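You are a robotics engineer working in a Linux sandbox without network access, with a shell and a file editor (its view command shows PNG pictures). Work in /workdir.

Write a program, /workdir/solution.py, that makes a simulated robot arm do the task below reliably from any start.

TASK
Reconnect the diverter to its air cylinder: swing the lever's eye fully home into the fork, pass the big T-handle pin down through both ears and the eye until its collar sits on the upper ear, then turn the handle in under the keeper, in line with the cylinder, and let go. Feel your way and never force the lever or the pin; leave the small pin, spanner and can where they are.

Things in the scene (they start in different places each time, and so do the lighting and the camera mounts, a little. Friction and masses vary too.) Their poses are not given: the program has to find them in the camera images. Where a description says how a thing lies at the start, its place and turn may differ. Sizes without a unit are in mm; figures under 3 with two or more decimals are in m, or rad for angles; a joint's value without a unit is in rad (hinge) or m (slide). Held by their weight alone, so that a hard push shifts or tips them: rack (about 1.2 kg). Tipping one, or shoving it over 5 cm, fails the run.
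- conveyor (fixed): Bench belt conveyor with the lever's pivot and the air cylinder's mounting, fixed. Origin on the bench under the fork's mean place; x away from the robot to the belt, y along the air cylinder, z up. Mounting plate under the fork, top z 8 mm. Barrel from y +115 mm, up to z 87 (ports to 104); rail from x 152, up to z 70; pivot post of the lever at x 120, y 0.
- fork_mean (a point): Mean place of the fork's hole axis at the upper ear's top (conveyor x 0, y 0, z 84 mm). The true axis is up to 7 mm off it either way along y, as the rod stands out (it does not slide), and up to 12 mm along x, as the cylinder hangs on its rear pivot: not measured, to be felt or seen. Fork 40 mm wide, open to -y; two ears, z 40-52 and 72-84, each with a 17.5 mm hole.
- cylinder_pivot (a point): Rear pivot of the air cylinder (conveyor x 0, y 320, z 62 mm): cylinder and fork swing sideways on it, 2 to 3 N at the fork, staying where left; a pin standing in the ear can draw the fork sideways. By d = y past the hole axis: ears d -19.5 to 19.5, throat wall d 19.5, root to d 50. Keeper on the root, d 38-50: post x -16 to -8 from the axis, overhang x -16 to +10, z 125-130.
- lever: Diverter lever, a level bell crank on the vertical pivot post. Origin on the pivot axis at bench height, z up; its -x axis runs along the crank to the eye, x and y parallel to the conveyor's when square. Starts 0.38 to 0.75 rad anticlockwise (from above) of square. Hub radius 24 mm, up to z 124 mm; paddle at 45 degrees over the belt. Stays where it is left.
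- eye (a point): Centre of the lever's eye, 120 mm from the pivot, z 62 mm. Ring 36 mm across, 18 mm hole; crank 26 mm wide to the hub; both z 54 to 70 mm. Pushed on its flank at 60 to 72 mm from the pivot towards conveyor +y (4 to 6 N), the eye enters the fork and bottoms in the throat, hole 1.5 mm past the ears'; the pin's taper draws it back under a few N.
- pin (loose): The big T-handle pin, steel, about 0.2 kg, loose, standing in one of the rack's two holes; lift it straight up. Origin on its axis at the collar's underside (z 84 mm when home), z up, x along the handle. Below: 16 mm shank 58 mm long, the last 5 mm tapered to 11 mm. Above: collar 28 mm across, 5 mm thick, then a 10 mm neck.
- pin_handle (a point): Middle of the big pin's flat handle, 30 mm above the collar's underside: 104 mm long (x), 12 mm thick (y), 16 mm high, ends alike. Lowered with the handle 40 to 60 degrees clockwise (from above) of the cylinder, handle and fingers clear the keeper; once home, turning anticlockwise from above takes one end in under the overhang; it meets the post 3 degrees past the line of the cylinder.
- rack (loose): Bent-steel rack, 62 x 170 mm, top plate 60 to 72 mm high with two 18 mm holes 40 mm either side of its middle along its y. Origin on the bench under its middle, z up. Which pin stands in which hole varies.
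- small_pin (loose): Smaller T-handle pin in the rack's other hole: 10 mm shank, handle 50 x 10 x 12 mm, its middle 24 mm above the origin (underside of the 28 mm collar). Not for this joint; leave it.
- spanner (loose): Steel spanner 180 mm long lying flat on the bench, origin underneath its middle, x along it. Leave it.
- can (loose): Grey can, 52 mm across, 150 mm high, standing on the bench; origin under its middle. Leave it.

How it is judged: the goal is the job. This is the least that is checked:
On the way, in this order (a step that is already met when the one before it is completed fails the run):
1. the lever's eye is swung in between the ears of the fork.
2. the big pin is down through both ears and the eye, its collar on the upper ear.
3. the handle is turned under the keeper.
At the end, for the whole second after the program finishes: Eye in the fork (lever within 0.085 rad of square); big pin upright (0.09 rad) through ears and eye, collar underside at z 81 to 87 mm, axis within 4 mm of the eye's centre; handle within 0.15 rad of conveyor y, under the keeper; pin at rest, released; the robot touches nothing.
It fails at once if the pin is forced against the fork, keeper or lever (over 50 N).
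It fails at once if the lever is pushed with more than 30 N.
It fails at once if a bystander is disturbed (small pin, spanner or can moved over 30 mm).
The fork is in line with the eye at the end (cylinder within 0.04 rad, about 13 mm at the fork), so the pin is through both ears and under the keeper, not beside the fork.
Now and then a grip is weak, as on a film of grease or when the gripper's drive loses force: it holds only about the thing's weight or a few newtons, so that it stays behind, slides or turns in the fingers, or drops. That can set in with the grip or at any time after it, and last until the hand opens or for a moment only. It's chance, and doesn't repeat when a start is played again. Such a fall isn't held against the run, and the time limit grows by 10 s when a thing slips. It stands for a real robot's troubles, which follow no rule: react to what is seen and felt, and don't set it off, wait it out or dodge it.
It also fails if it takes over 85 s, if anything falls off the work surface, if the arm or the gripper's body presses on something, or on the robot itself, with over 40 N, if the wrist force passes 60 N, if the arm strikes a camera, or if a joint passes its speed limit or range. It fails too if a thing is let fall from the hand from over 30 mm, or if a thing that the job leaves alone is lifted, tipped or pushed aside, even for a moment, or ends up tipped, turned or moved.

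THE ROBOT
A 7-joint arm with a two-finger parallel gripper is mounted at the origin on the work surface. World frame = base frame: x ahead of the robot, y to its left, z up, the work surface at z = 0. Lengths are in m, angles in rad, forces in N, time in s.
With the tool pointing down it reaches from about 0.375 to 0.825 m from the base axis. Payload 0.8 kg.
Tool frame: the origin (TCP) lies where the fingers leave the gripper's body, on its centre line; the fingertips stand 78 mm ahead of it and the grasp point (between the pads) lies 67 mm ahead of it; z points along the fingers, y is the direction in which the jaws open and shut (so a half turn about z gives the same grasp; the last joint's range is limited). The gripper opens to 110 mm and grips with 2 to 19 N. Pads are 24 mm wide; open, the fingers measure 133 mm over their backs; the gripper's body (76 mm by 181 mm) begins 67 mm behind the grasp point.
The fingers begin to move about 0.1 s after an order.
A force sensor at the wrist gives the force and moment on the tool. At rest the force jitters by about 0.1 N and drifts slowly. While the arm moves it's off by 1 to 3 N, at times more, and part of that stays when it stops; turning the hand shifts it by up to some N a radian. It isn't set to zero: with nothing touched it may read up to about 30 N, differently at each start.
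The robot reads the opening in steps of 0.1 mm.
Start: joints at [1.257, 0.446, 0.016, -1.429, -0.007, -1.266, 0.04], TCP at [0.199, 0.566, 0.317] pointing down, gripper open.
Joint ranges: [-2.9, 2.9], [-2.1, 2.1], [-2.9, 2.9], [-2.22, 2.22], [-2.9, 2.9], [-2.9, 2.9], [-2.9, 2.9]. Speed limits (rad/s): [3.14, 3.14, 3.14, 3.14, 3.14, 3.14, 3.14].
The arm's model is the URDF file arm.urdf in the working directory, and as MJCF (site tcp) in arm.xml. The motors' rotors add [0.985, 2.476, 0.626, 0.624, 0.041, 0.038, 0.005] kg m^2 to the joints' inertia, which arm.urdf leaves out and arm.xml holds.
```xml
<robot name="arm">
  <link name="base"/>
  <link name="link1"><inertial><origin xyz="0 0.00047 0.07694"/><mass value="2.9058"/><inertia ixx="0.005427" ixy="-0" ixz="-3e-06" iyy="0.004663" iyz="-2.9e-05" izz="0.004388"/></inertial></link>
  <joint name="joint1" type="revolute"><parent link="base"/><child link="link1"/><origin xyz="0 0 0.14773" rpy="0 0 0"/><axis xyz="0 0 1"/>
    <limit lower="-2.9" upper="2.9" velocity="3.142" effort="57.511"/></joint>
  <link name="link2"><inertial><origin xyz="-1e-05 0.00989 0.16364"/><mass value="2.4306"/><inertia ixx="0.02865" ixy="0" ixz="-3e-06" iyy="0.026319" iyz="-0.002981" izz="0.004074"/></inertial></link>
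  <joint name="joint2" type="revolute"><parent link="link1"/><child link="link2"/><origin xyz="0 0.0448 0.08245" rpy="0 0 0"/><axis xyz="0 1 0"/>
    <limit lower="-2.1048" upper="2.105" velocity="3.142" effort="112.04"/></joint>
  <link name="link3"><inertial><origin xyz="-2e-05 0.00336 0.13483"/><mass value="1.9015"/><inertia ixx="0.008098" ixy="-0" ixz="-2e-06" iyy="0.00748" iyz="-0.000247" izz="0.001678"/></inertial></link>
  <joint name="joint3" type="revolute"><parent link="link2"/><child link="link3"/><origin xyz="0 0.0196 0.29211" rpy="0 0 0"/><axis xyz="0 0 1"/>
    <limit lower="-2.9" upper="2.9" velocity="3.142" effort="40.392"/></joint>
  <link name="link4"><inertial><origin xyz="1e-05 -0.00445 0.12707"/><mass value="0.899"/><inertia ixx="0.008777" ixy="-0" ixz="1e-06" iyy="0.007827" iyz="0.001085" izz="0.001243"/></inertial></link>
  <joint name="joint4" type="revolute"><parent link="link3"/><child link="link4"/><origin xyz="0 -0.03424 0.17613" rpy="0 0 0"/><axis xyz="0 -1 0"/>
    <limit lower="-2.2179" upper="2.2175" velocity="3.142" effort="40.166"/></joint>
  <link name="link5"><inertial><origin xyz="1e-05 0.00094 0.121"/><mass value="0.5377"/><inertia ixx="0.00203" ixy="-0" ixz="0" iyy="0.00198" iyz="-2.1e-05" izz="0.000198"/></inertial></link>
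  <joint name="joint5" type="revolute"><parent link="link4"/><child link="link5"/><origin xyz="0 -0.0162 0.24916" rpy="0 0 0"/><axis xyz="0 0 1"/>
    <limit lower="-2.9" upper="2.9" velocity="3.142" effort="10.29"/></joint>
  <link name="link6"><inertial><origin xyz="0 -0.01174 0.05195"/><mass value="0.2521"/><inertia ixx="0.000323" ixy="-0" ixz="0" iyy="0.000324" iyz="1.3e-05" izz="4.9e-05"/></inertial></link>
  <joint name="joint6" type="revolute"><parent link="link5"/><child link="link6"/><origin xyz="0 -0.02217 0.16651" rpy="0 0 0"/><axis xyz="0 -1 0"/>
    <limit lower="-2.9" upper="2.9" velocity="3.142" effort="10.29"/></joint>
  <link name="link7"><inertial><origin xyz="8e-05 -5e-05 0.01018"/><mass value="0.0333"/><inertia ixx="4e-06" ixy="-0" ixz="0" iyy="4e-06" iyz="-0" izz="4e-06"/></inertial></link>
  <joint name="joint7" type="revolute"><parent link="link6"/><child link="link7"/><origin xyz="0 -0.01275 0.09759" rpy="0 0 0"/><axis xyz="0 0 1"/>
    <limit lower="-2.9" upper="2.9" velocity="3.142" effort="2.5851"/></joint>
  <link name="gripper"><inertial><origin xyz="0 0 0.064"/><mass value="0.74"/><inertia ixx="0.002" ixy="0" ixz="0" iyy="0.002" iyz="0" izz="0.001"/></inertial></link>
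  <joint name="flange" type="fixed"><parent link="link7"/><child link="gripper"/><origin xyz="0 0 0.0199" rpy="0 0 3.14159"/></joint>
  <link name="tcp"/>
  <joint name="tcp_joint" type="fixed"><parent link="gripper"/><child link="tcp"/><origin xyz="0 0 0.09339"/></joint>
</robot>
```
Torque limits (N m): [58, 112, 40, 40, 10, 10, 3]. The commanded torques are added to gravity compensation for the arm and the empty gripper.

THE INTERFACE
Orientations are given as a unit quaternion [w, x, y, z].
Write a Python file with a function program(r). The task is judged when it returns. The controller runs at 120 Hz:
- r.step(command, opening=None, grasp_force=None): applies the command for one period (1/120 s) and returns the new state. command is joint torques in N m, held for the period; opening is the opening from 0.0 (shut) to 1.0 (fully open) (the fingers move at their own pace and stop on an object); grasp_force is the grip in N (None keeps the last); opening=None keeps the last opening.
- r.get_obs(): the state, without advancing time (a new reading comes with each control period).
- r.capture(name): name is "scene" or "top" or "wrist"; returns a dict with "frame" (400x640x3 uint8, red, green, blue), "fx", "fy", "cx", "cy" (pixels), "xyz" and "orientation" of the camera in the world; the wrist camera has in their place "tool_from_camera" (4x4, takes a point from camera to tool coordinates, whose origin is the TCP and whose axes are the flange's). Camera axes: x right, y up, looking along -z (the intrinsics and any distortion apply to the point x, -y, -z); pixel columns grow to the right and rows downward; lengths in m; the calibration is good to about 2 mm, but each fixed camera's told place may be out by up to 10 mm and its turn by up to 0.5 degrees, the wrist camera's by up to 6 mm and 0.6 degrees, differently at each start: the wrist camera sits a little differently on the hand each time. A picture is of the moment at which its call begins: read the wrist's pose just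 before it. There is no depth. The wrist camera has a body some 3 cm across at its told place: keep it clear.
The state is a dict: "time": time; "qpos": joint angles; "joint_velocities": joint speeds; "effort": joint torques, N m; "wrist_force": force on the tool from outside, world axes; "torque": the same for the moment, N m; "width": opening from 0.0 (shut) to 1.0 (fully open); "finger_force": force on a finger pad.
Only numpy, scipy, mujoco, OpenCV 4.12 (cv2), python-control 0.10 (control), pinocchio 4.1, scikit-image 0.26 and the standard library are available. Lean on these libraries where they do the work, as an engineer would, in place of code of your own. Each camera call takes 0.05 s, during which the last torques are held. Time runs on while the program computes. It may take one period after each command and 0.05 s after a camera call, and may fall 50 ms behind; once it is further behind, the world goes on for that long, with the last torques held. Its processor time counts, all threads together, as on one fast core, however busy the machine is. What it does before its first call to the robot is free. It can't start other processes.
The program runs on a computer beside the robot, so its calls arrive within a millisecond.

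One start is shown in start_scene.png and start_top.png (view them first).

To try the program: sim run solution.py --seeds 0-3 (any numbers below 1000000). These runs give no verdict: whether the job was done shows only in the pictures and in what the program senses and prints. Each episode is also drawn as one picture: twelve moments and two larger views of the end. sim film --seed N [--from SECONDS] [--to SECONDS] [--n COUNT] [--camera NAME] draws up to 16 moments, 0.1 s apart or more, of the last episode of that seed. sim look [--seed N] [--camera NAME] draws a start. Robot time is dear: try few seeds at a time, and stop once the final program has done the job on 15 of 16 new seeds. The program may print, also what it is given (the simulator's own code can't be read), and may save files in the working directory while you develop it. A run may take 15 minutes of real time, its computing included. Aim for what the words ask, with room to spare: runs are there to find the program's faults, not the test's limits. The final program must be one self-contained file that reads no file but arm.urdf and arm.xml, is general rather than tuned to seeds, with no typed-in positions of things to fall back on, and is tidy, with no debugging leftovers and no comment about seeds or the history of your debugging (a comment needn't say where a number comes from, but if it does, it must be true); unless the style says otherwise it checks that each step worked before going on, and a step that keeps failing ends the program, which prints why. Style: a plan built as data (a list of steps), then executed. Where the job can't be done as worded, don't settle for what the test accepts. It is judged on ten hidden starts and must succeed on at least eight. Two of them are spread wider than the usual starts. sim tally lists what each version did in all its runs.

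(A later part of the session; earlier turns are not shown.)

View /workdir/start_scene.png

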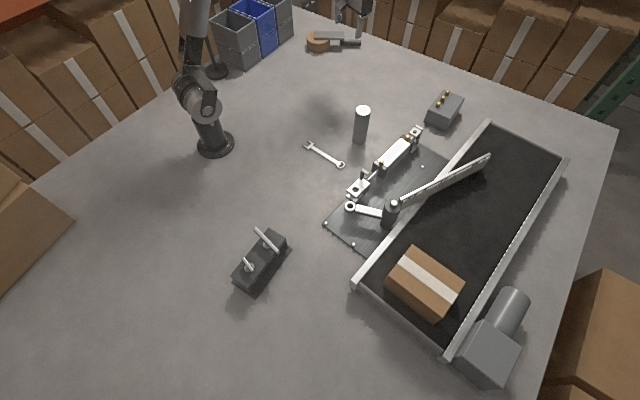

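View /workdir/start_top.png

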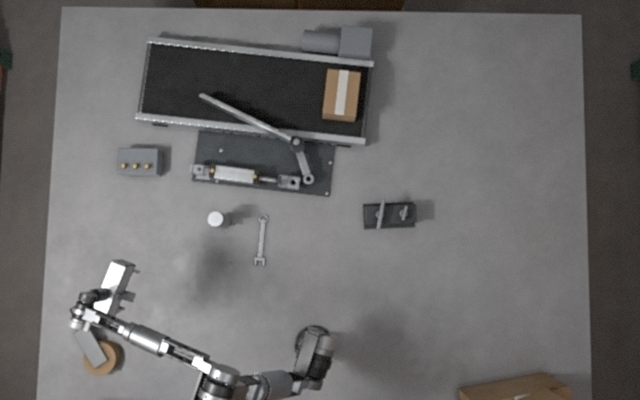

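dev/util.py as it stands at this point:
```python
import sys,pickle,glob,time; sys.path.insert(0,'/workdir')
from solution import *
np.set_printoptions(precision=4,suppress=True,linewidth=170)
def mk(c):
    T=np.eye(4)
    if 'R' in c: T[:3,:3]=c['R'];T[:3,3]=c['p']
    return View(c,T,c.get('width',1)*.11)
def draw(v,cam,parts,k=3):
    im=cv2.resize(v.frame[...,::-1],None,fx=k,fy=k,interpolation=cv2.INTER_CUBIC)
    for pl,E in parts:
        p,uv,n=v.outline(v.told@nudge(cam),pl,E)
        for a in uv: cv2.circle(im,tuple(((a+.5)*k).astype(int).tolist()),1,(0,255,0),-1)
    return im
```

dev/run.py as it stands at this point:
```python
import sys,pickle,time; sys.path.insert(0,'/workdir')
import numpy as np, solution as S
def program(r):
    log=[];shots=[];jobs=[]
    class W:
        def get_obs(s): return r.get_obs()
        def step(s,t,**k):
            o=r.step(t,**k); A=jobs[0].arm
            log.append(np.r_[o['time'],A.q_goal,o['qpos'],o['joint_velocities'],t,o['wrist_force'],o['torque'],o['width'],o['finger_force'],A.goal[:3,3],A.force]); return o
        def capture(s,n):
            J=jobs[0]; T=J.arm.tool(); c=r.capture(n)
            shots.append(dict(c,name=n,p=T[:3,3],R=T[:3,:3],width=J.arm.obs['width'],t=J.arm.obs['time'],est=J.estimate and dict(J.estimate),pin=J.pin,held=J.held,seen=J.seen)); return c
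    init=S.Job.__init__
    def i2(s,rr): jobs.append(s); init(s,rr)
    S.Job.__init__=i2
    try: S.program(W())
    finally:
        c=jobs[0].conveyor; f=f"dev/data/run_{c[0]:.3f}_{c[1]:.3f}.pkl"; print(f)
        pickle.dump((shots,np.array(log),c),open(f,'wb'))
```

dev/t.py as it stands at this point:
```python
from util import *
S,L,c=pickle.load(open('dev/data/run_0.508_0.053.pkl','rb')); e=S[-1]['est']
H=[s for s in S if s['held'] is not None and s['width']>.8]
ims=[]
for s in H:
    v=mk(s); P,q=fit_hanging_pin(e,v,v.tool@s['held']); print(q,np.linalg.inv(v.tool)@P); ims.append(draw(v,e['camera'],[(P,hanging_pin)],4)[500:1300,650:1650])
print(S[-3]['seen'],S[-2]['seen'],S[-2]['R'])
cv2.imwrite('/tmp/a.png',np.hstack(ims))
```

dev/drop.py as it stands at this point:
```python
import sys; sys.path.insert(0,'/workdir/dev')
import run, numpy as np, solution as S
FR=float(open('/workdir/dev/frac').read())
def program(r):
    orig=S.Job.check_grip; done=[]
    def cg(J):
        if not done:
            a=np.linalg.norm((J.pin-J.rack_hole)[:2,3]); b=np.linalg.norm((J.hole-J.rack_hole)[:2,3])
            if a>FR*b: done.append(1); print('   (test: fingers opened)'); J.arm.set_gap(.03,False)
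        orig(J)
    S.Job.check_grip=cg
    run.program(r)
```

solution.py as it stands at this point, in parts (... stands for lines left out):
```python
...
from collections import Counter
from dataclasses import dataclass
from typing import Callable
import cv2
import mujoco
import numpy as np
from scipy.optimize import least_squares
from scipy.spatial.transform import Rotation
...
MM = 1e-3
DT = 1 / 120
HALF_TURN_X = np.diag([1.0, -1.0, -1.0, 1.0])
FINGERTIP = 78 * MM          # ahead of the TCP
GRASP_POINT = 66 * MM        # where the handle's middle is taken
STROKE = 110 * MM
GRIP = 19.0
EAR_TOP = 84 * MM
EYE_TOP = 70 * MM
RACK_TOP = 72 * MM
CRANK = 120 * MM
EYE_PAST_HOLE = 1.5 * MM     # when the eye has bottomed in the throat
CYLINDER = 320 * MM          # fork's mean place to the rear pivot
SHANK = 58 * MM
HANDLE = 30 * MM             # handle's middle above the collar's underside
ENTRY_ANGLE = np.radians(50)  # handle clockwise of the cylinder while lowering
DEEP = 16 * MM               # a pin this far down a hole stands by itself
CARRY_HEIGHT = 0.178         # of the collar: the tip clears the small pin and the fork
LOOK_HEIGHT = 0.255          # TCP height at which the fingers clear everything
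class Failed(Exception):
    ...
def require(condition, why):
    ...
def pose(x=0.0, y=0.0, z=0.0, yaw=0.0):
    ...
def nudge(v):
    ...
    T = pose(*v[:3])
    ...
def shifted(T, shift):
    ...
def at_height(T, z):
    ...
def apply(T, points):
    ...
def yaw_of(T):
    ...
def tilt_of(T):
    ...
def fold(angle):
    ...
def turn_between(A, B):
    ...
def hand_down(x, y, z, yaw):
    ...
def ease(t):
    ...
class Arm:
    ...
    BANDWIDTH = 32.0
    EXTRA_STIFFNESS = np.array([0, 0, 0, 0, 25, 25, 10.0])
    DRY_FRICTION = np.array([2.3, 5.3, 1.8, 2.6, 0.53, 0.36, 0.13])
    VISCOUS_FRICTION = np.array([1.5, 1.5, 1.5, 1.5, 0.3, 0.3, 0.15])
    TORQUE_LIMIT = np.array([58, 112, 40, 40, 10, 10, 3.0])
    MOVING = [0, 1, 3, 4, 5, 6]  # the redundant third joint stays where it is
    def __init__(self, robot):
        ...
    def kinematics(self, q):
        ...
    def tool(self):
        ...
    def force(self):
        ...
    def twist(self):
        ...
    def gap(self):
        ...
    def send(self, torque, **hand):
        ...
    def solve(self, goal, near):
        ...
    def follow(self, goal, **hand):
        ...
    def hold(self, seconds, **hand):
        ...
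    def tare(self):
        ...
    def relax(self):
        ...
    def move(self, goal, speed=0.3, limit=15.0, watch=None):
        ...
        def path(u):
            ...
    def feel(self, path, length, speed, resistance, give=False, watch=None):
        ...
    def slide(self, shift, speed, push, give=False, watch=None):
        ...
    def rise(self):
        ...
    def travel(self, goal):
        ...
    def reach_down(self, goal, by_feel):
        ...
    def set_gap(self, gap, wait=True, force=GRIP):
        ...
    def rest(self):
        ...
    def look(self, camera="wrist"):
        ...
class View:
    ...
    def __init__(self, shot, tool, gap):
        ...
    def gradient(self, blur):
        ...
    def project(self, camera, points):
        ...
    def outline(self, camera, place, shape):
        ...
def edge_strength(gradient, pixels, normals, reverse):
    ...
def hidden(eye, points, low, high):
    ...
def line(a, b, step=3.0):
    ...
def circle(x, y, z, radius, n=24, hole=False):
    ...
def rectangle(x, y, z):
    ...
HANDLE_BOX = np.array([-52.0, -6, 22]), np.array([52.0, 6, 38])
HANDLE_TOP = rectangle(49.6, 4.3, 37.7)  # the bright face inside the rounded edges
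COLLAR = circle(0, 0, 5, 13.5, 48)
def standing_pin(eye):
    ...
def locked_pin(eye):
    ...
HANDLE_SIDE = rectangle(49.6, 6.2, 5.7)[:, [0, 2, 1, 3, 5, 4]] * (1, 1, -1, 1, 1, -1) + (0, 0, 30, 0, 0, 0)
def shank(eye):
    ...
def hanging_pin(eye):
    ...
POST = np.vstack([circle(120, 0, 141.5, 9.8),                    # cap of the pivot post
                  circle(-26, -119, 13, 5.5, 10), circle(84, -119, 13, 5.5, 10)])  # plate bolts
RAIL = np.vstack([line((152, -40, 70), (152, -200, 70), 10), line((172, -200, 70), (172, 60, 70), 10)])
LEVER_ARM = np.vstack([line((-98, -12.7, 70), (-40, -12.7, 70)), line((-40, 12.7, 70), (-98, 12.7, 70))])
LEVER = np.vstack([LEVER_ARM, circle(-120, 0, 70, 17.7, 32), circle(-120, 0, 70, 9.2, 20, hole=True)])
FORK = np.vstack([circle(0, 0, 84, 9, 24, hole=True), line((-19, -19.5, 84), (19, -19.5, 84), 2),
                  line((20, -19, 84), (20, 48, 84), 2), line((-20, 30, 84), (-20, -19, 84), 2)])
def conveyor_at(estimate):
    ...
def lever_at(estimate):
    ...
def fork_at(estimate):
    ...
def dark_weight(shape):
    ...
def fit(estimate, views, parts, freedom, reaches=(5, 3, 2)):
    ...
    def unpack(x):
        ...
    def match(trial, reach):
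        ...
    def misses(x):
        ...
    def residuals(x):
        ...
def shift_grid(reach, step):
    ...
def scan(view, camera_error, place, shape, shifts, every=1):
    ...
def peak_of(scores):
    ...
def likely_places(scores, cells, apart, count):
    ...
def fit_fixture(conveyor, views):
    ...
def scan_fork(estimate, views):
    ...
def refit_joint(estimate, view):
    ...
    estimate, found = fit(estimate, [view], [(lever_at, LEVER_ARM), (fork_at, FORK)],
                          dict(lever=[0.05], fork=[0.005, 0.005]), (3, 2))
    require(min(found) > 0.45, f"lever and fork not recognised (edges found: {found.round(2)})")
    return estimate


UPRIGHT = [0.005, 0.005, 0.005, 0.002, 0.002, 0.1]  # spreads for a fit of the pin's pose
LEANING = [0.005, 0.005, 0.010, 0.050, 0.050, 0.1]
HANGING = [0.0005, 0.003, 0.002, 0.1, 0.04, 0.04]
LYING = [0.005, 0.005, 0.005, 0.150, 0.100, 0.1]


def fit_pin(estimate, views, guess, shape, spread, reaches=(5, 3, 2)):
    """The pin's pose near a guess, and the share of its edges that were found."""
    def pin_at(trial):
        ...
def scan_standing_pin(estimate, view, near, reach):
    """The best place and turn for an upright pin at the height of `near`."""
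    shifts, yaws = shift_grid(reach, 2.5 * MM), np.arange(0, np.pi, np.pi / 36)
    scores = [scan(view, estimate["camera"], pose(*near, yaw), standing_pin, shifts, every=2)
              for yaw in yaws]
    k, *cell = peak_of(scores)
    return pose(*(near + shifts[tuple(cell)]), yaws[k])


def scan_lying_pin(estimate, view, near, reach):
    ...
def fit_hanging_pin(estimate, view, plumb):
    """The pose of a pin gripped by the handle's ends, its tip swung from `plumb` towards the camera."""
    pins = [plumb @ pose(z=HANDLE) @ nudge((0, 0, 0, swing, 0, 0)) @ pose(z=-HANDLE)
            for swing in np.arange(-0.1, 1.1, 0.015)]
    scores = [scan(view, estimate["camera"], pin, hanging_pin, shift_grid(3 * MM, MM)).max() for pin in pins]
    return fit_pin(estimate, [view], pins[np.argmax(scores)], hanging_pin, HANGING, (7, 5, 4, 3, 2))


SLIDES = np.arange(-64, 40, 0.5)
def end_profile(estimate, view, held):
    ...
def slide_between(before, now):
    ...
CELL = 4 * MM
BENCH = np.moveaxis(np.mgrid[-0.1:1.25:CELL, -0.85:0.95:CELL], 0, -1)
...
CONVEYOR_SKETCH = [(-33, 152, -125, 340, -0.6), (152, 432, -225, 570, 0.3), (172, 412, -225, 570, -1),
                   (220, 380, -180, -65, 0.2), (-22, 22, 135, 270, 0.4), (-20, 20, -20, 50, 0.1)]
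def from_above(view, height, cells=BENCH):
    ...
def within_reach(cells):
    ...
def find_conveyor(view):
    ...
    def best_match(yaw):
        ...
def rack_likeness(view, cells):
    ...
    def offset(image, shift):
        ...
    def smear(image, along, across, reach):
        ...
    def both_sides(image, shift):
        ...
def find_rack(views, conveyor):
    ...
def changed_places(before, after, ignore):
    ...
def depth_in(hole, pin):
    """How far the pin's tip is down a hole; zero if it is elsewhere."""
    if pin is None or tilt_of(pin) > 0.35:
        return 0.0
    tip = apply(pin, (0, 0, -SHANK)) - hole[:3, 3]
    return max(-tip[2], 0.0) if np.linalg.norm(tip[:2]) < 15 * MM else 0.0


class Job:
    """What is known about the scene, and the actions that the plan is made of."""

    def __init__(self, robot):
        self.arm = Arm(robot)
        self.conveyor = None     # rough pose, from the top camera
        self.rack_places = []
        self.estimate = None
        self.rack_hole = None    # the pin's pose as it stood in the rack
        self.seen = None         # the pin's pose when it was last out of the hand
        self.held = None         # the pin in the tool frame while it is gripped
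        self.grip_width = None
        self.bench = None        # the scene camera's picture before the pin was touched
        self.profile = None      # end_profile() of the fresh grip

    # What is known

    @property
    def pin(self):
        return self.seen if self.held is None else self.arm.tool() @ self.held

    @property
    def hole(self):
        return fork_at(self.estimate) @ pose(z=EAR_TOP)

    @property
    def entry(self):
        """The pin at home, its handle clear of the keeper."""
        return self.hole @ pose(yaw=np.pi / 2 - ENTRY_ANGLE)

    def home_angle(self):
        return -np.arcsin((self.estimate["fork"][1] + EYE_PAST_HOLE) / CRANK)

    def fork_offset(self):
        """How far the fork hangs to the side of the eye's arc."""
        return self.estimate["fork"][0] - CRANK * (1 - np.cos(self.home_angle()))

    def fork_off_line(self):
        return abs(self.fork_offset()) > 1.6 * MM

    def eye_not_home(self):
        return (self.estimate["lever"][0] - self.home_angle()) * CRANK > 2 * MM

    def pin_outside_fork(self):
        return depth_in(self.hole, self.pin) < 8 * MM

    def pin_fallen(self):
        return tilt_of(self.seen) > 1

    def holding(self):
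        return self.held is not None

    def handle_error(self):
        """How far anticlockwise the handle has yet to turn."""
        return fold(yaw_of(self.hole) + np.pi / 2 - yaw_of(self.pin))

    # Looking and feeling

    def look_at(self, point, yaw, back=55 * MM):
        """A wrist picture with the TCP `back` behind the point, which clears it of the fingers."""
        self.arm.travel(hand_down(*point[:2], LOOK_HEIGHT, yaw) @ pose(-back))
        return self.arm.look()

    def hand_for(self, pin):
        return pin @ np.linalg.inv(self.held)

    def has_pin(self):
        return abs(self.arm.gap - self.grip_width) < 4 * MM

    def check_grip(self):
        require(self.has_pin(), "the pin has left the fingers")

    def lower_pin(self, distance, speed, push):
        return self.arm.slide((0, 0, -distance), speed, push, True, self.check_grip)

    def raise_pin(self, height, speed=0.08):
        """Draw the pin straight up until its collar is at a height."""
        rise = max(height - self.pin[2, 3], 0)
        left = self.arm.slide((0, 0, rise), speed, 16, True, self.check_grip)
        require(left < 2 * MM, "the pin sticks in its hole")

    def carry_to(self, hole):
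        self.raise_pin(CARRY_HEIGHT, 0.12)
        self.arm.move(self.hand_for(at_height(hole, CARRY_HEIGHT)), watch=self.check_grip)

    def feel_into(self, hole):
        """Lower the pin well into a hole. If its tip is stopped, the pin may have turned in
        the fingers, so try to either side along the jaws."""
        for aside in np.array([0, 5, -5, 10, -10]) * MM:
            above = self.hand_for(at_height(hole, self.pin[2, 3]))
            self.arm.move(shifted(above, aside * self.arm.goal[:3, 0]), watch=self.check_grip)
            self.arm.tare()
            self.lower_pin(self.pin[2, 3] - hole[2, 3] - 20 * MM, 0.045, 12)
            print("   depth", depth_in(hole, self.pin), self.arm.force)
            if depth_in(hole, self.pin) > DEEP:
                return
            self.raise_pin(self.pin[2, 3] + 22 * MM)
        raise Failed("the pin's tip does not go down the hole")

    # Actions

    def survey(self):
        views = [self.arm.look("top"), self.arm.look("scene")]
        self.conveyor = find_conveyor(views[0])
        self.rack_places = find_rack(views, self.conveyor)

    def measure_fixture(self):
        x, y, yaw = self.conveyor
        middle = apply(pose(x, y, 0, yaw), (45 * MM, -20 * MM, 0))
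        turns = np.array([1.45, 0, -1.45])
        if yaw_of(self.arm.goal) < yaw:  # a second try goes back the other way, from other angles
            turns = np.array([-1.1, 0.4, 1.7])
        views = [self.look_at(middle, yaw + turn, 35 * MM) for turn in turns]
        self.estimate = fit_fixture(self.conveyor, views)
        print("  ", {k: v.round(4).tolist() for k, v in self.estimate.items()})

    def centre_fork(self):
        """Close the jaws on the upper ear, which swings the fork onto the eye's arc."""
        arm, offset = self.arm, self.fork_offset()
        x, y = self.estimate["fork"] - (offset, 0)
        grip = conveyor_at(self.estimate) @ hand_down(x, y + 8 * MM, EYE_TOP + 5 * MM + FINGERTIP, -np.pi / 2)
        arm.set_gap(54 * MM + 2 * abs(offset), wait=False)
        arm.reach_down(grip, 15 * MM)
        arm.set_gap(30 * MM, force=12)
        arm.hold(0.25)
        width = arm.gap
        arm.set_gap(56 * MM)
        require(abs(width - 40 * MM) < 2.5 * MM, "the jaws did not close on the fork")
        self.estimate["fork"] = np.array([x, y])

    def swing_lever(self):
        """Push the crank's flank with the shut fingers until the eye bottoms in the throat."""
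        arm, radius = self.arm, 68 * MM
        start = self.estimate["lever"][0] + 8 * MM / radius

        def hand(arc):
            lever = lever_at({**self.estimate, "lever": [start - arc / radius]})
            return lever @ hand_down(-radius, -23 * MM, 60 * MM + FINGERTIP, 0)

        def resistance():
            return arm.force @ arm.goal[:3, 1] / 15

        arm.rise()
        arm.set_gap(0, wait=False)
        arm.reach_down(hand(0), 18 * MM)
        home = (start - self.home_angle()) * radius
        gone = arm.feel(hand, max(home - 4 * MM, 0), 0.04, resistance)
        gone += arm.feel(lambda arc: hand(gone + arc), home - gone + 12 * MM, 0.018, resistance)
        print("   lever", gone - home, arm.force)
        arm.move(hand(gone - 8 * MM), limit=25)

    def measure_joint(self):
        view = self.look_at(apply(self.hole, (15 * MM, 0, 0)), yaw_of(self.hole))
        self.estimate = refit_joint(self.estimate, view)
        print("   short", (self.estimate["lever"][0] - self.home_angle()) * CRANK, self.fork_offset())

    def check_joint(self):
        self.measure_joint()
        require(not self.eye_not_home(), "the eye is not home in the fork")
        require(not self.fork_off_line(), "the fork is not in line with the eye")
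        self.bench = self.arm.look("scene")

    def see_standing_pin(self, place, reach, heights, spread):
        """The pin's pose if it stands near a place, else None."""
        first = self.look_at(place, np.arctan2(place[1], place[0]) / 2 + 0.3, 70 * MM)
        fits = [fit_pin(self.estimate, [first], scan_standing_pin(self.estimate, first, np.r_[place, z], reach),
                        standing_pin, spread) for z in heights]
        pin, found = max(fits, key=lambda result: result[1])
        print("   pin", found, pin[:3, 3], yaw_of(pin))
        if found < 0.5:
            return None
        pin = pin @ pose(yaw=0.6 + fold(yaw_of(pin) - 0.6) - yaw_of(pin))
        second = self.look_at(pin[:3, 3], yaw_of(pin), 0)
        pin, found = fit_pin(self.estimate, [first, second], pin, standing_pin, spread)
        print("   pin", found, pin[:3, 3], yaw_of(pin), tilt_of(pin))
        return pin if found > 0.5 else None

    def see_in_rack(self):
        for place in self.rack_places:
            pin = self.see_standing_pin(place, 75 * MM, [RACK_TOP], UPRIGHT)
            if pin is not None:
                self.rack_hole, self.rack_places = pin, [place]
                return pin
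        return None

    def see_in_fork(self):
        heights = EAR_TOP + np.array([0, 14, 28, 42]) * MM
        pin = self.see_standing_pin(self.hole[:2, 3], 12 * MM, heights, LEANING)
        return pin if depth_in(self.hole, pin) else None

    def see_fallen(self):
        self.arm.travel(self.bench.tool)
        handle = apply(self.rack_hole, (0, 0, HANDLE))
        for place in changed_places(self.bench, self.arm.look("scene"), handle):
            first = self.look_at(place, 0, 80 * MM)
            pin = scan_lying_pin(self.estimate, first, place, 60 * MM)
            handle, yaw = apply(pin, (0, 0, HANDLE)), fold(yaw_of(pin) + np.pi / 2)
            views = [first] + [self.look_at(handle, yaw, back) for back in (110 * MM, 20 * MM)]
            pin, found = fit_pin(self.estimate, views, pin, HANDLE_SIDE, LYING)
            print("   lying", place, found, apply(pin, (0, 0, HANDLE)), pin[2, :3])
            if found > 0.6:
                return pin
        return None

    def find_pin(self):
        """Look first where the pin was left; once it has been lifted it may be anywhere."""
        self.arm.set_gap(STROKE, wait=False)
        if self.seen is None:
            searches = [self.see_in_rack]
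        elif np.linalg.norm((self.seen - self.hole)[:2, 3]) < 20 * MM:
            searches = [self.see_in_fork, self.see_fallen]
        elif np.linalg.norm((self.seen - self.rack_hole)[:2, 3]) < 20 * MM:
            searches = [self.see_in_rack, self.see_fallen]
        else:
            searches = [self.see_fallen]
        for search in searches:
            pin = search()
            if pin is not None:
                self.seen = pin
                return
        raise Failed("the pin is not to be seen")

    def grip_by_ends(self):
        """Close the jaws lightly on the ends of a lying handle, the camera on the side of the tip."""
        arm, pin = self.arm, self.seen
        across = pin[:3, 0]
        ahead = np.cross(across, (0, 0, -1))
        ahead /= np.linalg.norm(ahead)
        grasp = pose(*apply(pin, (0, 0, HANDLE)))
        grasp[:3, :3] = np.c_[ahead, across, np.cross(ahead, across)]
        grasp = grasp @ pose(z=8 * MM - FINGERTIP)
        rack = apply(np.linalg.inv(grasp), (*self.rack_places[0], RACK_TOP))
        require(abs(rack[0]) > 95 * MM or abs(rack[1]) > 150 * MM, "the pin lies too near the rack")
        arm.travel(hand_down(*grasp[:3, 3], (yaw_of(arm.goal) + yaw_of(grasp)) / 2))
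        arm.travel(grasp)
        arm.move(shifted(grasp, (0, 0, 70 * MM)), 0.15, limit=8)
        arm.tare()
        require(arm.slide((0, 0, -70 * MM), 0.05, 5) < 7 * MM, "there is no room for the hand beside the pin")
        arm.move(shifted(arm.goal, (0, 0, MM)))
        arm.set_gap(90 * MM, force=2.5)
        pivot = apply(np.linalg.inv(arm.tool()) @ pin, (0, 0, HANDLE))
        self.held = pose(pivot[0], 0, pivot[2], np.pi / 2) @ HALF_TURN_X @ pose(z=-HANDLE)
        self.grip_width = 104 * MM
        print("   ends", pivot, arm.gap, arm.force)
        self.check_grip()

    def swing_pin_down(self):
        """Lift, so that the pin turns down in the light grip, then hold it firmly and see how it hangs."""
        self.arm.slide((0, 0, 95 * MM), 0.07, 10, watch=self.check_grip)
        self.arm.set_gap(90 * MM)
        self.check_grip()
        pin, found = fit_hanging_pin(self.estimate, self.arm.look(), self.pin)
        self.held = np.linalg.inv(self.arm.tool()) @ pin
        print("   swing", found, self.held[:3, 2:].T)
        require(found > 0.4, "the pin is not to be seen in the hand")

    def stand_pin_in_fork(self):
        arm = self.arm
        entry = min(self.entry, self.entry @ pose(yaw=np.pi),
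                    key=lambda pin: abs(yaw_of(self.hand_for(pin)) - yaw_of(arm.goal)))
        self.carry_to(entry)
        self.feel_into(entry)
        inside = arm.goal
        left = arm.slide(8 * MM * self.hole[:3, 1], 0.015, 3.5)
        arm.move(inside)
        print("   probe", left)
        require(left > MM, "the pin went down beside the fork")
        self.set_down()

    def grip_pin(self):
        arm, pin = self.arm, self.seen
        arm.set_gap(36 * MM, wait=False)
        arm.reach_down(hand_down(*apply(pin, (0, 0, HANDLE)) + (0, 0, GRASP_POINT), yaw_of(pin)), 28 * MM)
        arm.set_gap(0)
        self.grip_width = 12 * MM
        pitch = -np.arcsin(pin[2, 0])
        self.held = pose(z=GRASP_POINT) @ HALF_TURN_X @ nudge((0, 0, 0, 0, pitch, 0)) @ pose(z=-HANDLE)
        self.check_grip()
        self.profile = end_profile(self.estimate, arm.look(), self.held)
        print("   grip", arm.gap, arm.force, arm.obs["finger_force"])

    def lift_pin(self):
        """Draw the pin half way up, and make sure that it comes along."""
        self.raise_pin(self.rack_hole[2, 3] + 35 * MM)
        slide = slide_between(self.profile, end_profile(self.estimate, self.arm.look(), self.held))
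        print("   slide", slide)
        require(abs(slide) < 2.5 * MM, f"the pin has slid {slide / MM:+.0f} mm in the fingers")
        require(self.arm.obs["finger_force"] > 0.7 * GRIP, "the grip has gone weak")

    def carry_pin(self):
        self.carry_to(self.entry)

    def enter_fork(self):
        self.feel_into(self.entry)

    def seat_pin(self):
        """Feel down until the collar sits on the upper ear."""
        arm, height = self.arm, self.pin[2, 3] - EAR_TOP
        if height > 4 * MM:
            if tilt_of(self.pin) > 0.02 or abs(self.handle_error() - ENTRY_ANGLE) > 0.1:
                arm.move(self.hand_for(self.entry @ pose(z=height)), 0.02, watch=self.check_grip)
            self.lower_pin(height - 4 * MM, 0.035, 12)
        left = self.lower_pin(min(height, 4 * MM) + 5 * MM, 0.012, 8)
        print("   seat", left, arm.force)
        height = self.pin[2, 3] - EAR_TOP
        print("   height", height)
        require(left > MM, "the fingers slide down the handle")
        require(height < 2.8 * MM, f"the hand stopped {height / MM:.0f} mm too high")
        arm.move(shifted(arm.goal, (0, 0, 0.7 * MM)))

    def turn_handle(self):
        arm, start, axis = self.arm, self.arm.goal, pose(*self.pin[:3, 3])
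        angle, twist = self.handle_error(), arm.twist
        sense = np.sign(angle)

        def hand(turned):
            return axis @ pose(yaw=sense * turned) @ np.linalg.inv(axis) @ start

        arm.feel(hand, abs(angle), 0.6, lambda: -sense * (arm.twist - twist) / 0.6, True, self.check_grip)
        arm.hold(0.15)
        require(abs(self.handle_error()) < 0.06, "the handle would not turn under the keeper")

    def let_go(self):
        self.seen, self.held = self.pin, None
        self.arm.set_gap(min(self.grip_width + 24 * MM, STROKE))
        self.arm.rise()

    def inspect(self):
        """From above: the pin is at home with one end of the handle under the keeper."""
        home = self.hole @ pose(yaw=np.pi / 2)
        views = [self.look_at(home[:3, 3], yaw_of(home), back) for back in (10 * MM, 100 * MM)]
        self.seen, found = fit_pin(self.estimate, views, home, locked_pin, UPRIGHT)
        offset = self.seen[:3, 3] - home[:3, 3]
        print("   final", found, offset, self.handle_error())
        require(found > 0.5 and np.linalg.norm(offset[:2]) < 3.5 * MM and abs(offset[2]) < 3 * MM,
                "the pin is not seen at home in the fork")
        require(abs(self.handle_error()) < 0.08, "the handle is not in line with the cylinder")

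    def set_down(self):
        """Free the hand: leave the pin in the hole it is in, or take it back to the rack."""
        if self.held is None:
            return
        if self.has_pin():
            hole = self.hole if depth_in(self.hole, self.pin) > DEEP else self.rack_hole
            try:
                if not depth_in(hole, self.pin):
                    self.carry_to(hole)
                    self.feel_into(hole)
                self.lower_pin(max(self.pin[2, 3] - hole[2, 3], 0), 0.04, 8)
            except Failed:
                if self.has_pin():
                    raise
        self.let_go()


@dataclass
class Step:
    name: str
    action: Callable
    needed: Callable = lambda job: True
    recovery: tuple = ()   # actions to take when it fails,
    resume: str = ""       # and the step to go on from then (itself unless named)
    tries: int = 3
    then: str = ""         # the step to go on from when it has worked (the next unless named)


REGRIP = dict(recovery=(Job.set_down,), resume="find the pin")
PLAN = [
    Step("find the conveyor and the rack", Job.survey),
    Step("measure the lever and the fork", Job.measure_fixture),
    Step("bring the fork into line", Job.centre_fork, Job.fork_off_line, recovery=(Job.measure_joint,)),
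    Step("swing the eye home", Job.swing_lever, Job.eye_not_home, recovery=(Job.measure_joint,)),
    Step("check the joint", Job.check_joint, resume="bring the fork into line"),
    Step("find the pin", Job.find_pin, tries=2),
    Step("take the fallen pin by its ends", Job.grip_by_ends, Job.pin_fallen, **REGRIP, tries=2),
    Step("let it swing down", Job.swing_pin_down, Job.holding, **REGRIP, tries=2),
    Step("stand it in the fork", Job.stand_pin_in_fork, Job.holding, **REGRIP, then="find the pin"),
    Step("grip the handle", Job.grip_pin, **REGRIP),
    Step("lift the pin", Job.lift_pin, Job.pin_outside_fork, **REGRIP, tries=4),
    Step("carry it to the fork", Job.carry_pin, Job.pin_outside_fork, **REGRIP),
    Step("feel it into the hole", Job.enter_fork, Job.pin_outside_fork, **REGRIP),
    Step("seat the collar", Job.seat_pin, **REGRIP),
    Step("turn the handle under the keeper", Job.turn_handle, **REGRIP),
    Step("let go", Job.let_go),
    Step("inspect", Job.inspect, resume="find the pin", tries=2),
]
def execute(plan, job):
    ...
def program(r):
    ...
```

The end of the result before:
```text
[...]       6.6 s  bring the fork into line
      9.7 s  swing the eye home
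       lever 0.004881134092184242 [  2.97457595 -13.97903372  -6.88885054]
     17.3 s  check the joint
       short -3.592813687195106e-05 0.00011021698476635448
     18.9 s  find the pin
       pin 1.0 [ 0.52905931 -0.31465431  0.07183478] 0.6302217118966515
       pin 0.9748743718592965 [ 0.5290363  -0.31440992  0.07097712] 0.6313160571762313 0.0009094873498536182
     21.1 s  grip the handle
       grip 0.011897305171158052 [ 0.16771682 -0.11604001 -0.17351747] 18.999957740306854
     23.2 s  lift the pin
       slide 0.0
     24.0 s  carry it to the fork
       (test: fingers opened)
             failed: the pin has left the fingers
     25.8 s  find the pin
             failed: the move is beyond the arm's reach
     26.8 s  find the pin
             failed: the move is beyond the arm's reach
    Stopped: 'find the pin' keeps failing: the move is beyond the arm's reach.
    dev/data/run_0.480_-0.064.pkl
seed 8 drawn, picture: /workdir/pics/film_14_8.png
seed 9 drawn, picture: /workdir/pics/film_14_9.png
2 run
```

```bash
cd /workdir; cat > dev/t.py <<'E'
from util import *
class R: get_obs=lambda s:dict(qpos=np.array([0,.446,.016,-1.429,-.007,-1.266,.04]),wrist_force=np.zeros(3),torque=np.zeros(3))
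A=Arm(R())
for z in(.08,.14,.17,.21,.255,.28):
    out=[]
    for d in(-1,1):
        q=A.q_goal
        for i in range(5): q=A.solve(hand_down(.55,0,.3+(z-.3)*(i+1)/5,0),q)
        r=.55
        try:
            while True:
                q=A.solve(hand_down(r,0,z,0),q); r+=d*.002
                if abs(q[3])<.3: break
        except Failed: pass
        out.append(round(r,3))
    print(z,out)
for f in('0.521_-0.079','0.480_-0.064'):
    S,L,c=pickle.load(open(f'dev/data/run_{f}.pkl','rb')); sc=[s for s in S if s['name']=='scene']
    print(changed_places(mk(sc[1]),mk(sc[2]),apply([s['seen'] for s in S if s['seen'] is not None][0],(0,0,.03))))
    cv2.imwrite(f'/tmp/{f}.png',cv2.resize(sc[2]['frame'][100:350,200:500,::-1],None,fx=3,fy=3))
cv2.imwrite('/tmp/a.png',np.hstack([cv2.imread(f'/tmp/{f}.png') for f in('0.521_-0.079','0.480_-0.064')]))
E
python dev/t.py
```

View /tmp/a.png

```text
0.08 [0.4, 0.876]
0.14 [0.386, 0.87]
0.17 [0.376, 0.864]
0.21 [0.358, 0.856]
0.255 [0.33, 0.846]
0.28 [0.31, 0.838]
[array([0.396, 0.05 ]), array([ 0.492, -0.098])]
[array([0.316, 0.054]), array([ 0.376, -0.15 ])]
```

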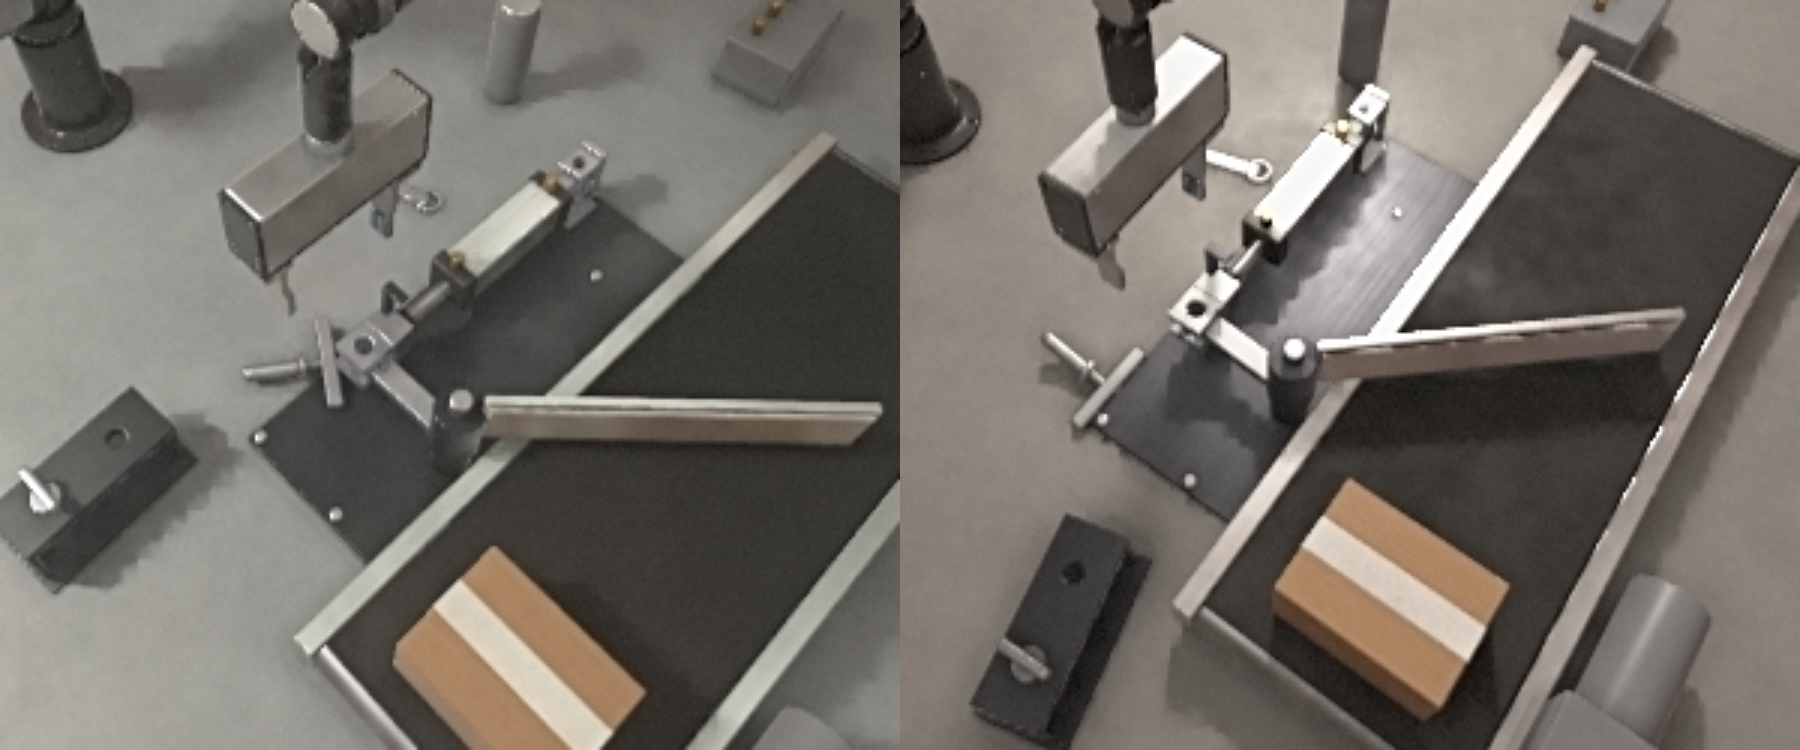

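```bash
cd /workdir; python - <<'E'
s=open('solution.py').read()
s=s.replace('''        self.arm.travel(hand_down(*point[:2], LOOK_HEIGHT, yaw) @ pose(-back))
''','''        x, y, _ = apply(pose(*point[:2], 0, yaw), (-back, 0, 0))
        scale = np.clip(np.hypot(x, y), 0.36, 0.8) / np.hypot(x, y)  # stay within the arm's reach
        self.arm.travel(hand_down(x * scale, y * scale, LOOK_HEIGHT, yaw))
''')
s=s.replace('''    def measure_joint(self):
''','''    def measure_joint(self):
        self.arm.rise()
        self.arm.set_gap(STROKE, wait=False)
''')
s=s.replace('''        self.bench = self.arm.look("scene")
''','''        self.arm.set_gap(STROKE)
        self.bench = self.arm.look("scene")
''')
s=s.replace("arm.goal[:3, 1] / 15","arm.goal[:3, 1] / 13")
open('solution.py','w').write(s)
E
sim run dev/drop.py --seeds 9-10
```

```text
seed 9: ran (37.3 s, 1.42 s of it while the program computed)
  peaks (forces smoothed over 0.04 s; joint_speed as a share of its limit): {'wrist_N': 13.12, 'joint_speed': 0.69}
  printed:
      0.0 s  find the conveyor and the rack
      0.3 s  measure the lever and the fork
       {'camera': [-0.0026, -0.0024, 0.0022, -0.011, -0.0007, -0.0], 'conveyor': [0.4594, -0.0565, 0.0053], 'fork': [0.0045, 0.006], 'lever': [0.6912]}
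      6.6 s  bring the fork into line
      9.7 s  swing the eye home
       lever 0.003963228396523875 [  2.35780365 -12.09438631  -5.42127451]
     17.2 s  check the joint
       short 5.889196141979053e-05 0.0001238426782558187
     19.1 s  find the pin
       pin 1.0 [ 0.52907572 -0.31465758  0.07184361] 0.6301452310183944
       pin 0.9748743718592965 [ 0.52902436 -0.31442441  0.07093964] 0.631792371046481 0.0009110673780800628
     21.3 s  grip the handle
       grip 0.011897305171158052 [ 0.08140298 -0.04056907 -0.09087825] 19.000057876110077
     23.4 s  lift the pin
       slide 0.0
     24.2 s  carry it to the fork
       (test: fingers opened)
             failed: the pin has left the fingers
     26.0 s  find the pin
       lying [ 0.376 -0.146] 0.9186991869918699 [ 0.4154221  -0.14161203  0.00822682] [ 0.02210098  0.99684847 -0.07618843]
     29.2 s  take the fallen pin by its ends
             failed: the move is beyond the arm's reach
     30.6 s  find the pin
       lying [ 0.38  -0.146] 0.7967479674796748 [ 0.41565696 -0.14167444  0.00852034] [ 0.02217193  0.99820518 -0.05563114]
     34.5 s  take the fallen pin by its ends
             failed: the move is beyond the arm's reach
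    Stopped: 'take the fallen pin by its ends' keeps failing: the move is beyond the arm's reach.
    dev/data/run_0.480_-0.064.pkl
seed 10: ran (59.13 s, 1.88 s of it while the program computed)
  peaks (forces smoothed over 0.04 s; joint_speed as a share of its limit): {'wrist_N': 12.32, 'joint_speed': 0.69}
  printed:
      0.0 s  find the conveyor and the rack
      0.3 s  measure the lever and the fork
       {'camera': [0.0028, -0.0039, -0.0037, -0.0058, 0.0051, 0.0021], 'conveyor': [0.5555, 0.0101, -0.1567], 'fork': [-0.0003, -0.0049], 'lever': [0.6267]}
      6.5 s  swing the eye home
       lever 0.004929024698875066 [  0.88166138 -12.15372378  -2.80790654]
     13.2 s  check the joint
       short 5.83970281863802e-05 -0.0003481476948249737
     15.1 s  find the pin
       pin 0.9803921568627451 [ 0.45892875 -0.26897278  0.07161252] 0.5593722384960214
       pin 0.9902912621359223 [ 0.45888685 -0.26907737  0.07180857] 0.5593444280387111 0.0017061461452324107
     17.4 s  grip the handle
       grip 0.011897305171158052 [0.19254863 0.13373367 0.27511322] 18.99873822927475
     19.5 s  lift the pin
       slide 0.0
     20.3 s  carry it to the fork
       (test: fingers opened)
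             failed: the pin has left the fingers
     22.0 s  find the pin
       lying [ 0.504 -0.046] 0.8780487804878049 [ 0.5003956  -0.03351932  0.01390999] [-0.05750186  0.99188606 -0.11338245]
     26.3 s  take the fallen pin by its ends
       ends [-2.76800764e-05 -1.79341960e-05  7.09122224e-02] 0.10443190094683177 [ 0.26220718 -0.00797774 -0.1449041 ]
     31.9 s  let it swing down
       swing 0.8013698630136986 [[-9.08907783e-02 -2.47023547e-02 -9.95554449e-01]
     [ 1.33817193e-03  8.41723152e-04  1.03988506e-01]]
     34.1 s  stand it in the fork
       depth 0.037801457923030024 [1.03279337 1.19499227 0.33172484]
       probe 0.005607867218558306
     40.4 s  find the pin
       pin 0.78125 [0.56146919 0.00502003 0.09842922] 0.5464531402374302
       pin 0.7842105263157895 [0.56149339 0.00164039 0.09476332] 0.5478592756748831 0.1787788584069584
       lying [0.54  0.054] 0.2601626016260163 [0.58279358 0.01789121 0.00875898] [ 0.04985298  0.99603605 -0.07366727]
       lying [0.616 0.026] 0.21544715447154472 [0.5717899  0.03372268 0.01448499] [-0.00231783  0.99766269 -0.06829193]
             failed: the pin is not to be seen
     49.6 s  find the pin
       pin 0.8823529411764706 [0.55433883 0.00637128 0.08636584] 0.5537906721530603
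       pin 0.883495145631068 [0.55384548 0.00663306 0.08353464] 0.550847910866701 0.02206694444950981
     51.2 s  grip the handle
       grip 0.011897305171158052 [ 1.35837861 -0.92205111 -0.62236173] 18.99919331073761
     53.2 s  seat the collar
       seat 0.003892715253693207 [-0.9825693  -0.88081385  8.83329204]
       height -0.0004833410717542813
     53.8 s  turn the handle under the keeper
     55.5 s  let go
     56.5 s  inspect
       final 0.7277777777777777 [-0.00073068  0.00066252  0.00024814] 0.004136158249374411
    Done: the pin is home and its handle is under the keeper.
    dev/data/run_0.558_0.004.pkl
seed 9 drawn, picture: /workdir/pics/film_16_9.png
seed 10 drawn, picture: /workdir/pics/film_16_10.png
2 run
```

```bash
cd /workdir; python - <<'E'
s=open('solution.py').read()
a=s.index("    def see_standing_pin"); b=s.index("    def see_in_rack")
s=s[:a]+'''    def see_standing_pin(self, place, reach, heights, spread):
        """The pin's pose if it stands near a place at about one of the heights, else None."""
        def best_fit(views):
            return max((fit_pin(self.estimate, views, guess, standing_pin, spread) for guess in guesses),
                       key=lambda result: result[1])

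        first = self.look_at(place, np.arctan2(place[1], place[0]) / 2 + 0.3, 70 * MM)
        guesses = [scan_standing_pin(self.estimate, first, np.r_[place, z], reach) for z in heights]
        pin, found = best_fit([first])
        print("   pin", found, pin[:3, 3], yaw_of(pin))
        if found < 0.5:
            return None
        pin, found = best_fit([first, self.look_at(pin[:3, 3], yaw_of(pin), 0)])
        print("   pin", found, pin[:3, 3], yaw_of(pin), tilt_of(pin))
        return pin if found > 0.5 else None

'''+s[b:]
s=s.replace('''    """The best place and turn for an upright pin at the height of `near`."""
    shifts, yaws = shift_grid(reach, 2.5 * MM), np.arange(0, np.pi, np.pi / 36)''','''    """The best place and turn for an upright pin at the height of `near`.

    Of the handle's two like ends, +x is the one that suits the wrist's range.
    """
    shifts, yaws = shift_grid(reach, 2.5 * MM), 0.5 + np.arange(-18, 18) * np.pi / 36''')
s=s.replace("np.array([0, 14, 28, 42]) * MM","np.arange(0, 43, 7) * MM").replace("self.hole[:2, 3], 12 * MM,","self.hole[:2, 3], 10 * MM,")
s=s.replace("LEANING = [0.005, 0.005, 0.010, 0.050, 0.050, 0.1]","LEANING = [0.003, 0.003, 0.005, 0.020, 0.020, 0.1]")
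s=s.replace('''        grasp = grasp @ pose(z=8 * MM - FINGERTIP)
''','''        too_far_round = abs(yaw_of(grasp) - np.arctan2(grasp[1, 3], grasp[0, 3])) > 2.6
        grasp = grasp @ pose(z=8 * MM - FINGERTIP, yaw=np.pi * too_far_round)
''')
s=s.replace('''the camera on the side of the tip."""''','''the camera on the tip's side if possible."""''')
s=s.replace("np.arange(-0.1, 1.1, 0.015)","np.arange(-0.35, 0.9, 0.015)").replace('''its tip swung from `plumb` towards the camera."""''','''which hangs not far from `plumb`."""''')
open('solution.py','w').write(s)
E
cat > dev/t.py <<'E'
from util import *
S,L,c=pickle.load(open('dev/data/run_0.558_0.004.pkl','rb')); e=S[-1]['est']
W=[s for s in S if s['name']=='wrist' and 40.4<s['t']<51.3]; print([round(s['t'],1) for s in W])
J=Job.__new__(Job); J.estimate=e; print(J.hole[:3,3])
for pair in(W[:2],W[-2:]):
    it=iter(pair); J.look_at=lambda *a:mk(next(it)); t=time.time(); P=J.see_in_fork(); print(time.time()-t)
E
python dev/t.py; sim run dev/drop.py --seeds 9
```

```text
[41.6, 42.4, 43.9, 45.7, 46.5, 47.9, 48.9, 49.6, 50.4, 51.2]
[0.5544 0.0051 0.084 ]
   pin 0.9134615384615384 [0.5543 0.0065 0.0839] 0.5522332549247513
   pin 0.9029126213592233 [0.5541 0.0066 0.0837] 0.5515620889186779 0.015521866752538273
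0.24018502235412598
   pin 0.8942307692307693 [0.5542 0.0064 0.0839] 0.5526528952952867
   pin 0.8894230769230769 [0.5541 0.0066 0.0838] 0.5508152734068152 0.016259783255210124
0.2394711971282959
seed 9: ran (53.63 s, 1.72 s of it while the program computed)
  peaks (forces smoothed over 0.04 s; joint_speed as a share of its limit): {'wrist_N': 13.25, 'joint_speed': 0.69}
  printed:
      0.0 s  find the conveyor and the rack
      0.3 s  measure the lever and the fork
       {'camera': [-0.0026, -0.0024, 0.0022, -0.011, -0.0007, -0.0], 'conveyor': [0.4594, -0.0565, 0.0053], 'fork': [0.0045, 0.006], 'lever': [0.6912]}
      6.6 s  bring the fork into line
      9.7 s  swing the eye home
       lever 0.0040057024881854295 [  2.46871128 -12.11546406  -5.44235686]
     17.2 s  check the joint
       short 8.08825112035319e-05 0.00013915434792355837
     19.1 s  find the pin
       pin 1.0 [ 0.52905856 -0.31470202  0.07188108] 0.6307663758701275
       pin 0.9748743718592965 [ 0.52901756 -0.31444158  0.07095819] 0.6322213966331648 0.0006340648009390304
     21.3 s  grip the handle
       grip 0.011897305171158052 [ 0.01334764 -0.00773581 -0.2164296 ] 18.99996131658554
     23.5 s  lift the pin
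       slide 0.0
     24.3 s  carry it to the fork
       (test: fingers opened)
             failed: the pin has left the fingers
     26.0 s  find the pin
       lying [ 0.376 -0.146] 0.9308943089430894 [ 0.41494158 -0.1407513   0.00843155] [ 0.01059423  0.99913545 -0.04020102]
     29.3 s  take the fallen pin by its ends
             failed: there is no room for the hand beside the pin
     32.8 s  find the pin
       lying [ 0.376 -0.146] 0.8983739837398373 [ 0.41500135 -0.14083464  0.00871585] [ 0.01515967  0.99906765 -0.04042296]
     36.5 s  take the fallen pin by its ends
       ends [9.82668822e-05 2.43455233e-04 7.71879846e-02] 0.10416751638747271 [-0.35125778 -0.31504174 -0.77422578]
     40.4 s  let it swing down
             failed: the pin has left the fingers
     41.8 s  find the pin
       lying [ 0.38  -0.142] 0.9105691056910569 [ 0.41418529 -0.13549737  0.00749165] [ 0.02433446  0.99650724 -0.07988208]
     44.8 s  take the fallen pin by its ends
       ends [7.56693304e-05 1.69427060e-04 7.30120819e-02] 0.10429970866715223 [-0.17250477 -0.19011116 -0.79190286]
     49.9 s  let it swing down
       swing 0.3793103448275862 [[-9.13138563e-02 -3.90161472e-03 -9.95814519e-01]
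     [ 2.21786834e-03  3.06769006e-04  1.03962022e-01]]
             failed: the pin is not to be seen in the hand
    Stopped: 'let it swing down' keeps failing: the pin is not to be seen in the hand.
    dev/data/run_0.480_-0.064.pkl
seed 9 drawn, picture: /workdir/pics/film_17_9.png
1 run
```

```bash
cd /workdir; python - <<'E'
s=open('solution.py').read()
s=s.replace('require(found > 0.4, "the pin is not to be seen in the hand")','require(found > 0.25, "the pin is not to be seen in the hand")')
s=s.replace("Job.pin_fallen, **REGRIP, tries=2)","Job.pin_fallen, **REGRIP)").replace("Job.swing_pin_down, Job.holding, **REGRIP, tries=2)","Job.swing_pin_down, Job.holding, **REGRIP)")
open('solution.py','w').write(s)
E
cat > dev/faultA.py <<'E'
import sys; sys.path.insert(0,'/workdir/dev')
import run, numpy as np, solution as S
def program(r):
    st=[s for s in S.PLAN if s.action is S.Job.carry_pin][0]; done=[]
    def carry(J):
        if not done: done.append(1); J.held=J.held@S.pose(.0065,0,.009); print('   (test: wrong idea of the pin in the hand)')
        S.Job.carry_pin(J)
    st.action=carry
    run.program(r)
E
cat > dev/faultB.py <<'E'
import sys; sys.path.insert(0,'/workdir/dev')
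import run, numpy as np, solution as S
def program(r):
    orig=S.Job.check_grip; done=[]
    def cg(J):
        if len(done)==0 and S.depth_in(J.hole,J.pin)>.002 or len(done)==1 and S.depth_in(J.hole,J.pin)>.055 and J.handle_error()<.45:
            done.append(1); print('   (test: fingers opened)'); J.arm.set_gap(.03,False)
        orig(J)
    S.Job.check_grip=cg
    run.program(r)
E
sim run dev/faultA.py --seeds 11; sim run dev/faultB.py --seeds 12
```

```text
seed 11: ran (40.79 s, 1.19 s of it while the program computed)
  peaks (forces smoothed over 0.04 s; joint_speed as a share of its limit): {'wrist_N': 12.36, 'joint_speed': 0.69}
  printed:
      0.0 s  find the conveyor and the rack
      0.3 s  measure the lever and the fork
       {'camera': [-0.001, -0.0048, -0.0025, -0.0028, -0.0076, -0.0026], 'conveyor': [0.5083, 0.0475, 0.0332], 'fork': [-0.0019, -0.0048], 'lever': [0.6242]}
      6.3 s  bring the fork into line
      9.2 s  swing the eye home
       lever 0.004702756262898039 [  2.83071547 -11.50621269  -3.33781853]
     16.3 s  check the joint
       short -0.0005369424561246923 -0.001043794151794218
     18.2 s  find the pin
       pin 0.8653846153846154 [ 0.34990639 -0.26569384  0.07220951] -0.10710335173986589
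       pin 0.8894230769230769 [ 0.34993892 -0.26574558  0.07153135] -0.09938719547930744 0.0002691208898802012
     20.5 s  grip the handle
       grip 0.011897305171158052 [-0.04880569 -0.18124378 -0.2408876 ] 18.99700105190277
     22.6 s  lift the pin
       slide 0.0
     23.4 s  carry it to the fork
       (test: wrong idea of the pin in the hand)
     25.4 s  feel it into the hole
       depth 0.0 [-0.74002919  0.71786411 11.83051767]
       depth 0.03793586731795499 [1.11063621 1.15678125 0.31369631]
     29.0 s  seat the collar
       seat 0.009881177092254374 [1.03681672 0.60443158 8.2888942 ]
       height 0.008540724058080429
             failed: the hand stopped 9 mm too high
     31.2 s  find the pin
       pin 0.7115384615384616 [0.50782498 0.04295943 0.08636244] 0.7344928988527251
       pin 0.6826923076923077 [0.50769383 0.04278474 0.08461247] 0.7338384086982923 0.019517308610402077
     32.7 s  grip the handle
       grip 0.011897305171158052 [-0.22849373  0.29313113 -0.09164844] 18.98852437734604
     34.9 s  seat the collar
       seat 0.005019858257377526 [-1.17227808  0.61659296  9.40632704]
       height 0.0006424554691360218
     35.4 s  turn the handle under the keeper
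     37.2 s  let go
     38.2 s  inspect
       final 0.8555555555555555 [-0.00031216  0.00030391  0.00068307] 0.004641793542649486
    Done: the pin is home and its handle is under the keeper.
    dev/data/run_0.505_0.042.pkl
seed 11 drawn, picture: /workdir/pics/film_18_11.png
1 run
seed 12: ran (42.28 s, 1.43 s of it while the program computed)
  peaks (forces smoothed over 0.04 s; joint_speed as a share of its limit): {'wrist_N': 11.98, 'joint_speed': 0.68}
  printed:
      0.0 s  find the conveyor and the rack
      0.3 s  measure the lever and the fork
       {'camera': [-0.0005, 0.0001, 0.0045, -0.0027, 0.0042, 0.0017], 'conveyor': [0.4761, 0.0721, -0.1548], 'fork': [-0.0041, -0.0034], 'lever': [0.6226]}
      6.2 s  bring the fork into line
      9.2 s  swing the eye home
       lever 0.00405699169246828 [ -2.17835592 -11.73569082  -2.13594719]
     16.3 s  check the joint
       short 0.0005298718287790466 -0.0007938041210243128
     18.3 s  find the pin
       pin 0.826530612244898 [ 0.49976417 -0.18275433  0.07173028] -0.363102200677806
       pin 0.7821782178217822 [ 0.49989765 -0.18234527  0.07131209] -0.3544902193332063 0.00037993570348155396
     20.6 s  grip the handle
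       grip 0.011897305171158052 [-0.01002976 -0.15609546 -0.06275102] 18.988721072673798
     22.7 s  lift the pin
       slide 0.0
     23.5 s  carry it to the fork
     25.4 s  feel it into the hole
       (test: fingers opened)
             failed: the pin has left the fingers
     27.4 s  find the pin
       pin 0.75 [0.47636684 0.06908576 0.08617886] 0.5714020875389813
       pin 0.7884615384615384 [0.47617003 0.06922514 0.08471917] 0.5726452422572902 0.006897298564305006
     28.9 s  grip the handle
       grip 0.011897305171158052 [ 0.04221356  0.60454477 -0.13650388] 18.9997798204422
     31.1 s  seat the collar
       seat 0.005167130445142228 [-1.25160097  1.10908627  9.31797507]
       height 0.0007454129089614625
     31.6 s  turn the handle under the keeper
       (test: fingers opened)
             failed: the pin has left the fingers
     33.5 s  find the pin
       pin 0.7692307692307693 [0.47510055 0.06797275 0.09112094] 1.0185695636844398
       pin 0.7932692307692307 [0.47543748 0.06883701 0.08433986] 1.0189640522566186 0.02581268709609393
     35.0 s  grip the handle
       grip 0.011897305171158052 [-0.34806214  0.24691247  0.3668235 ] 18.998697996139526
     37.1 s  seat the collar
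       seat 0.004813347720190955 [-1.19425394  0.53667237  9.39775349]
       height 0.00035238133529992555
     37.7 s  turn the handle under the keeper
     38.6 s  let go
     39.7 s  inspect
       final 0.7944444444444444 [ 0.00042346 -0.00065518 -0.0008397 ] 0.0028092170548124074
    Done: the pin is home and its handle is under the keeper.
    dev/data/run_0.486_0.076.pkl
seed 12 drawn, picture: /workdir/pics/film_19_12.png
1 run
```

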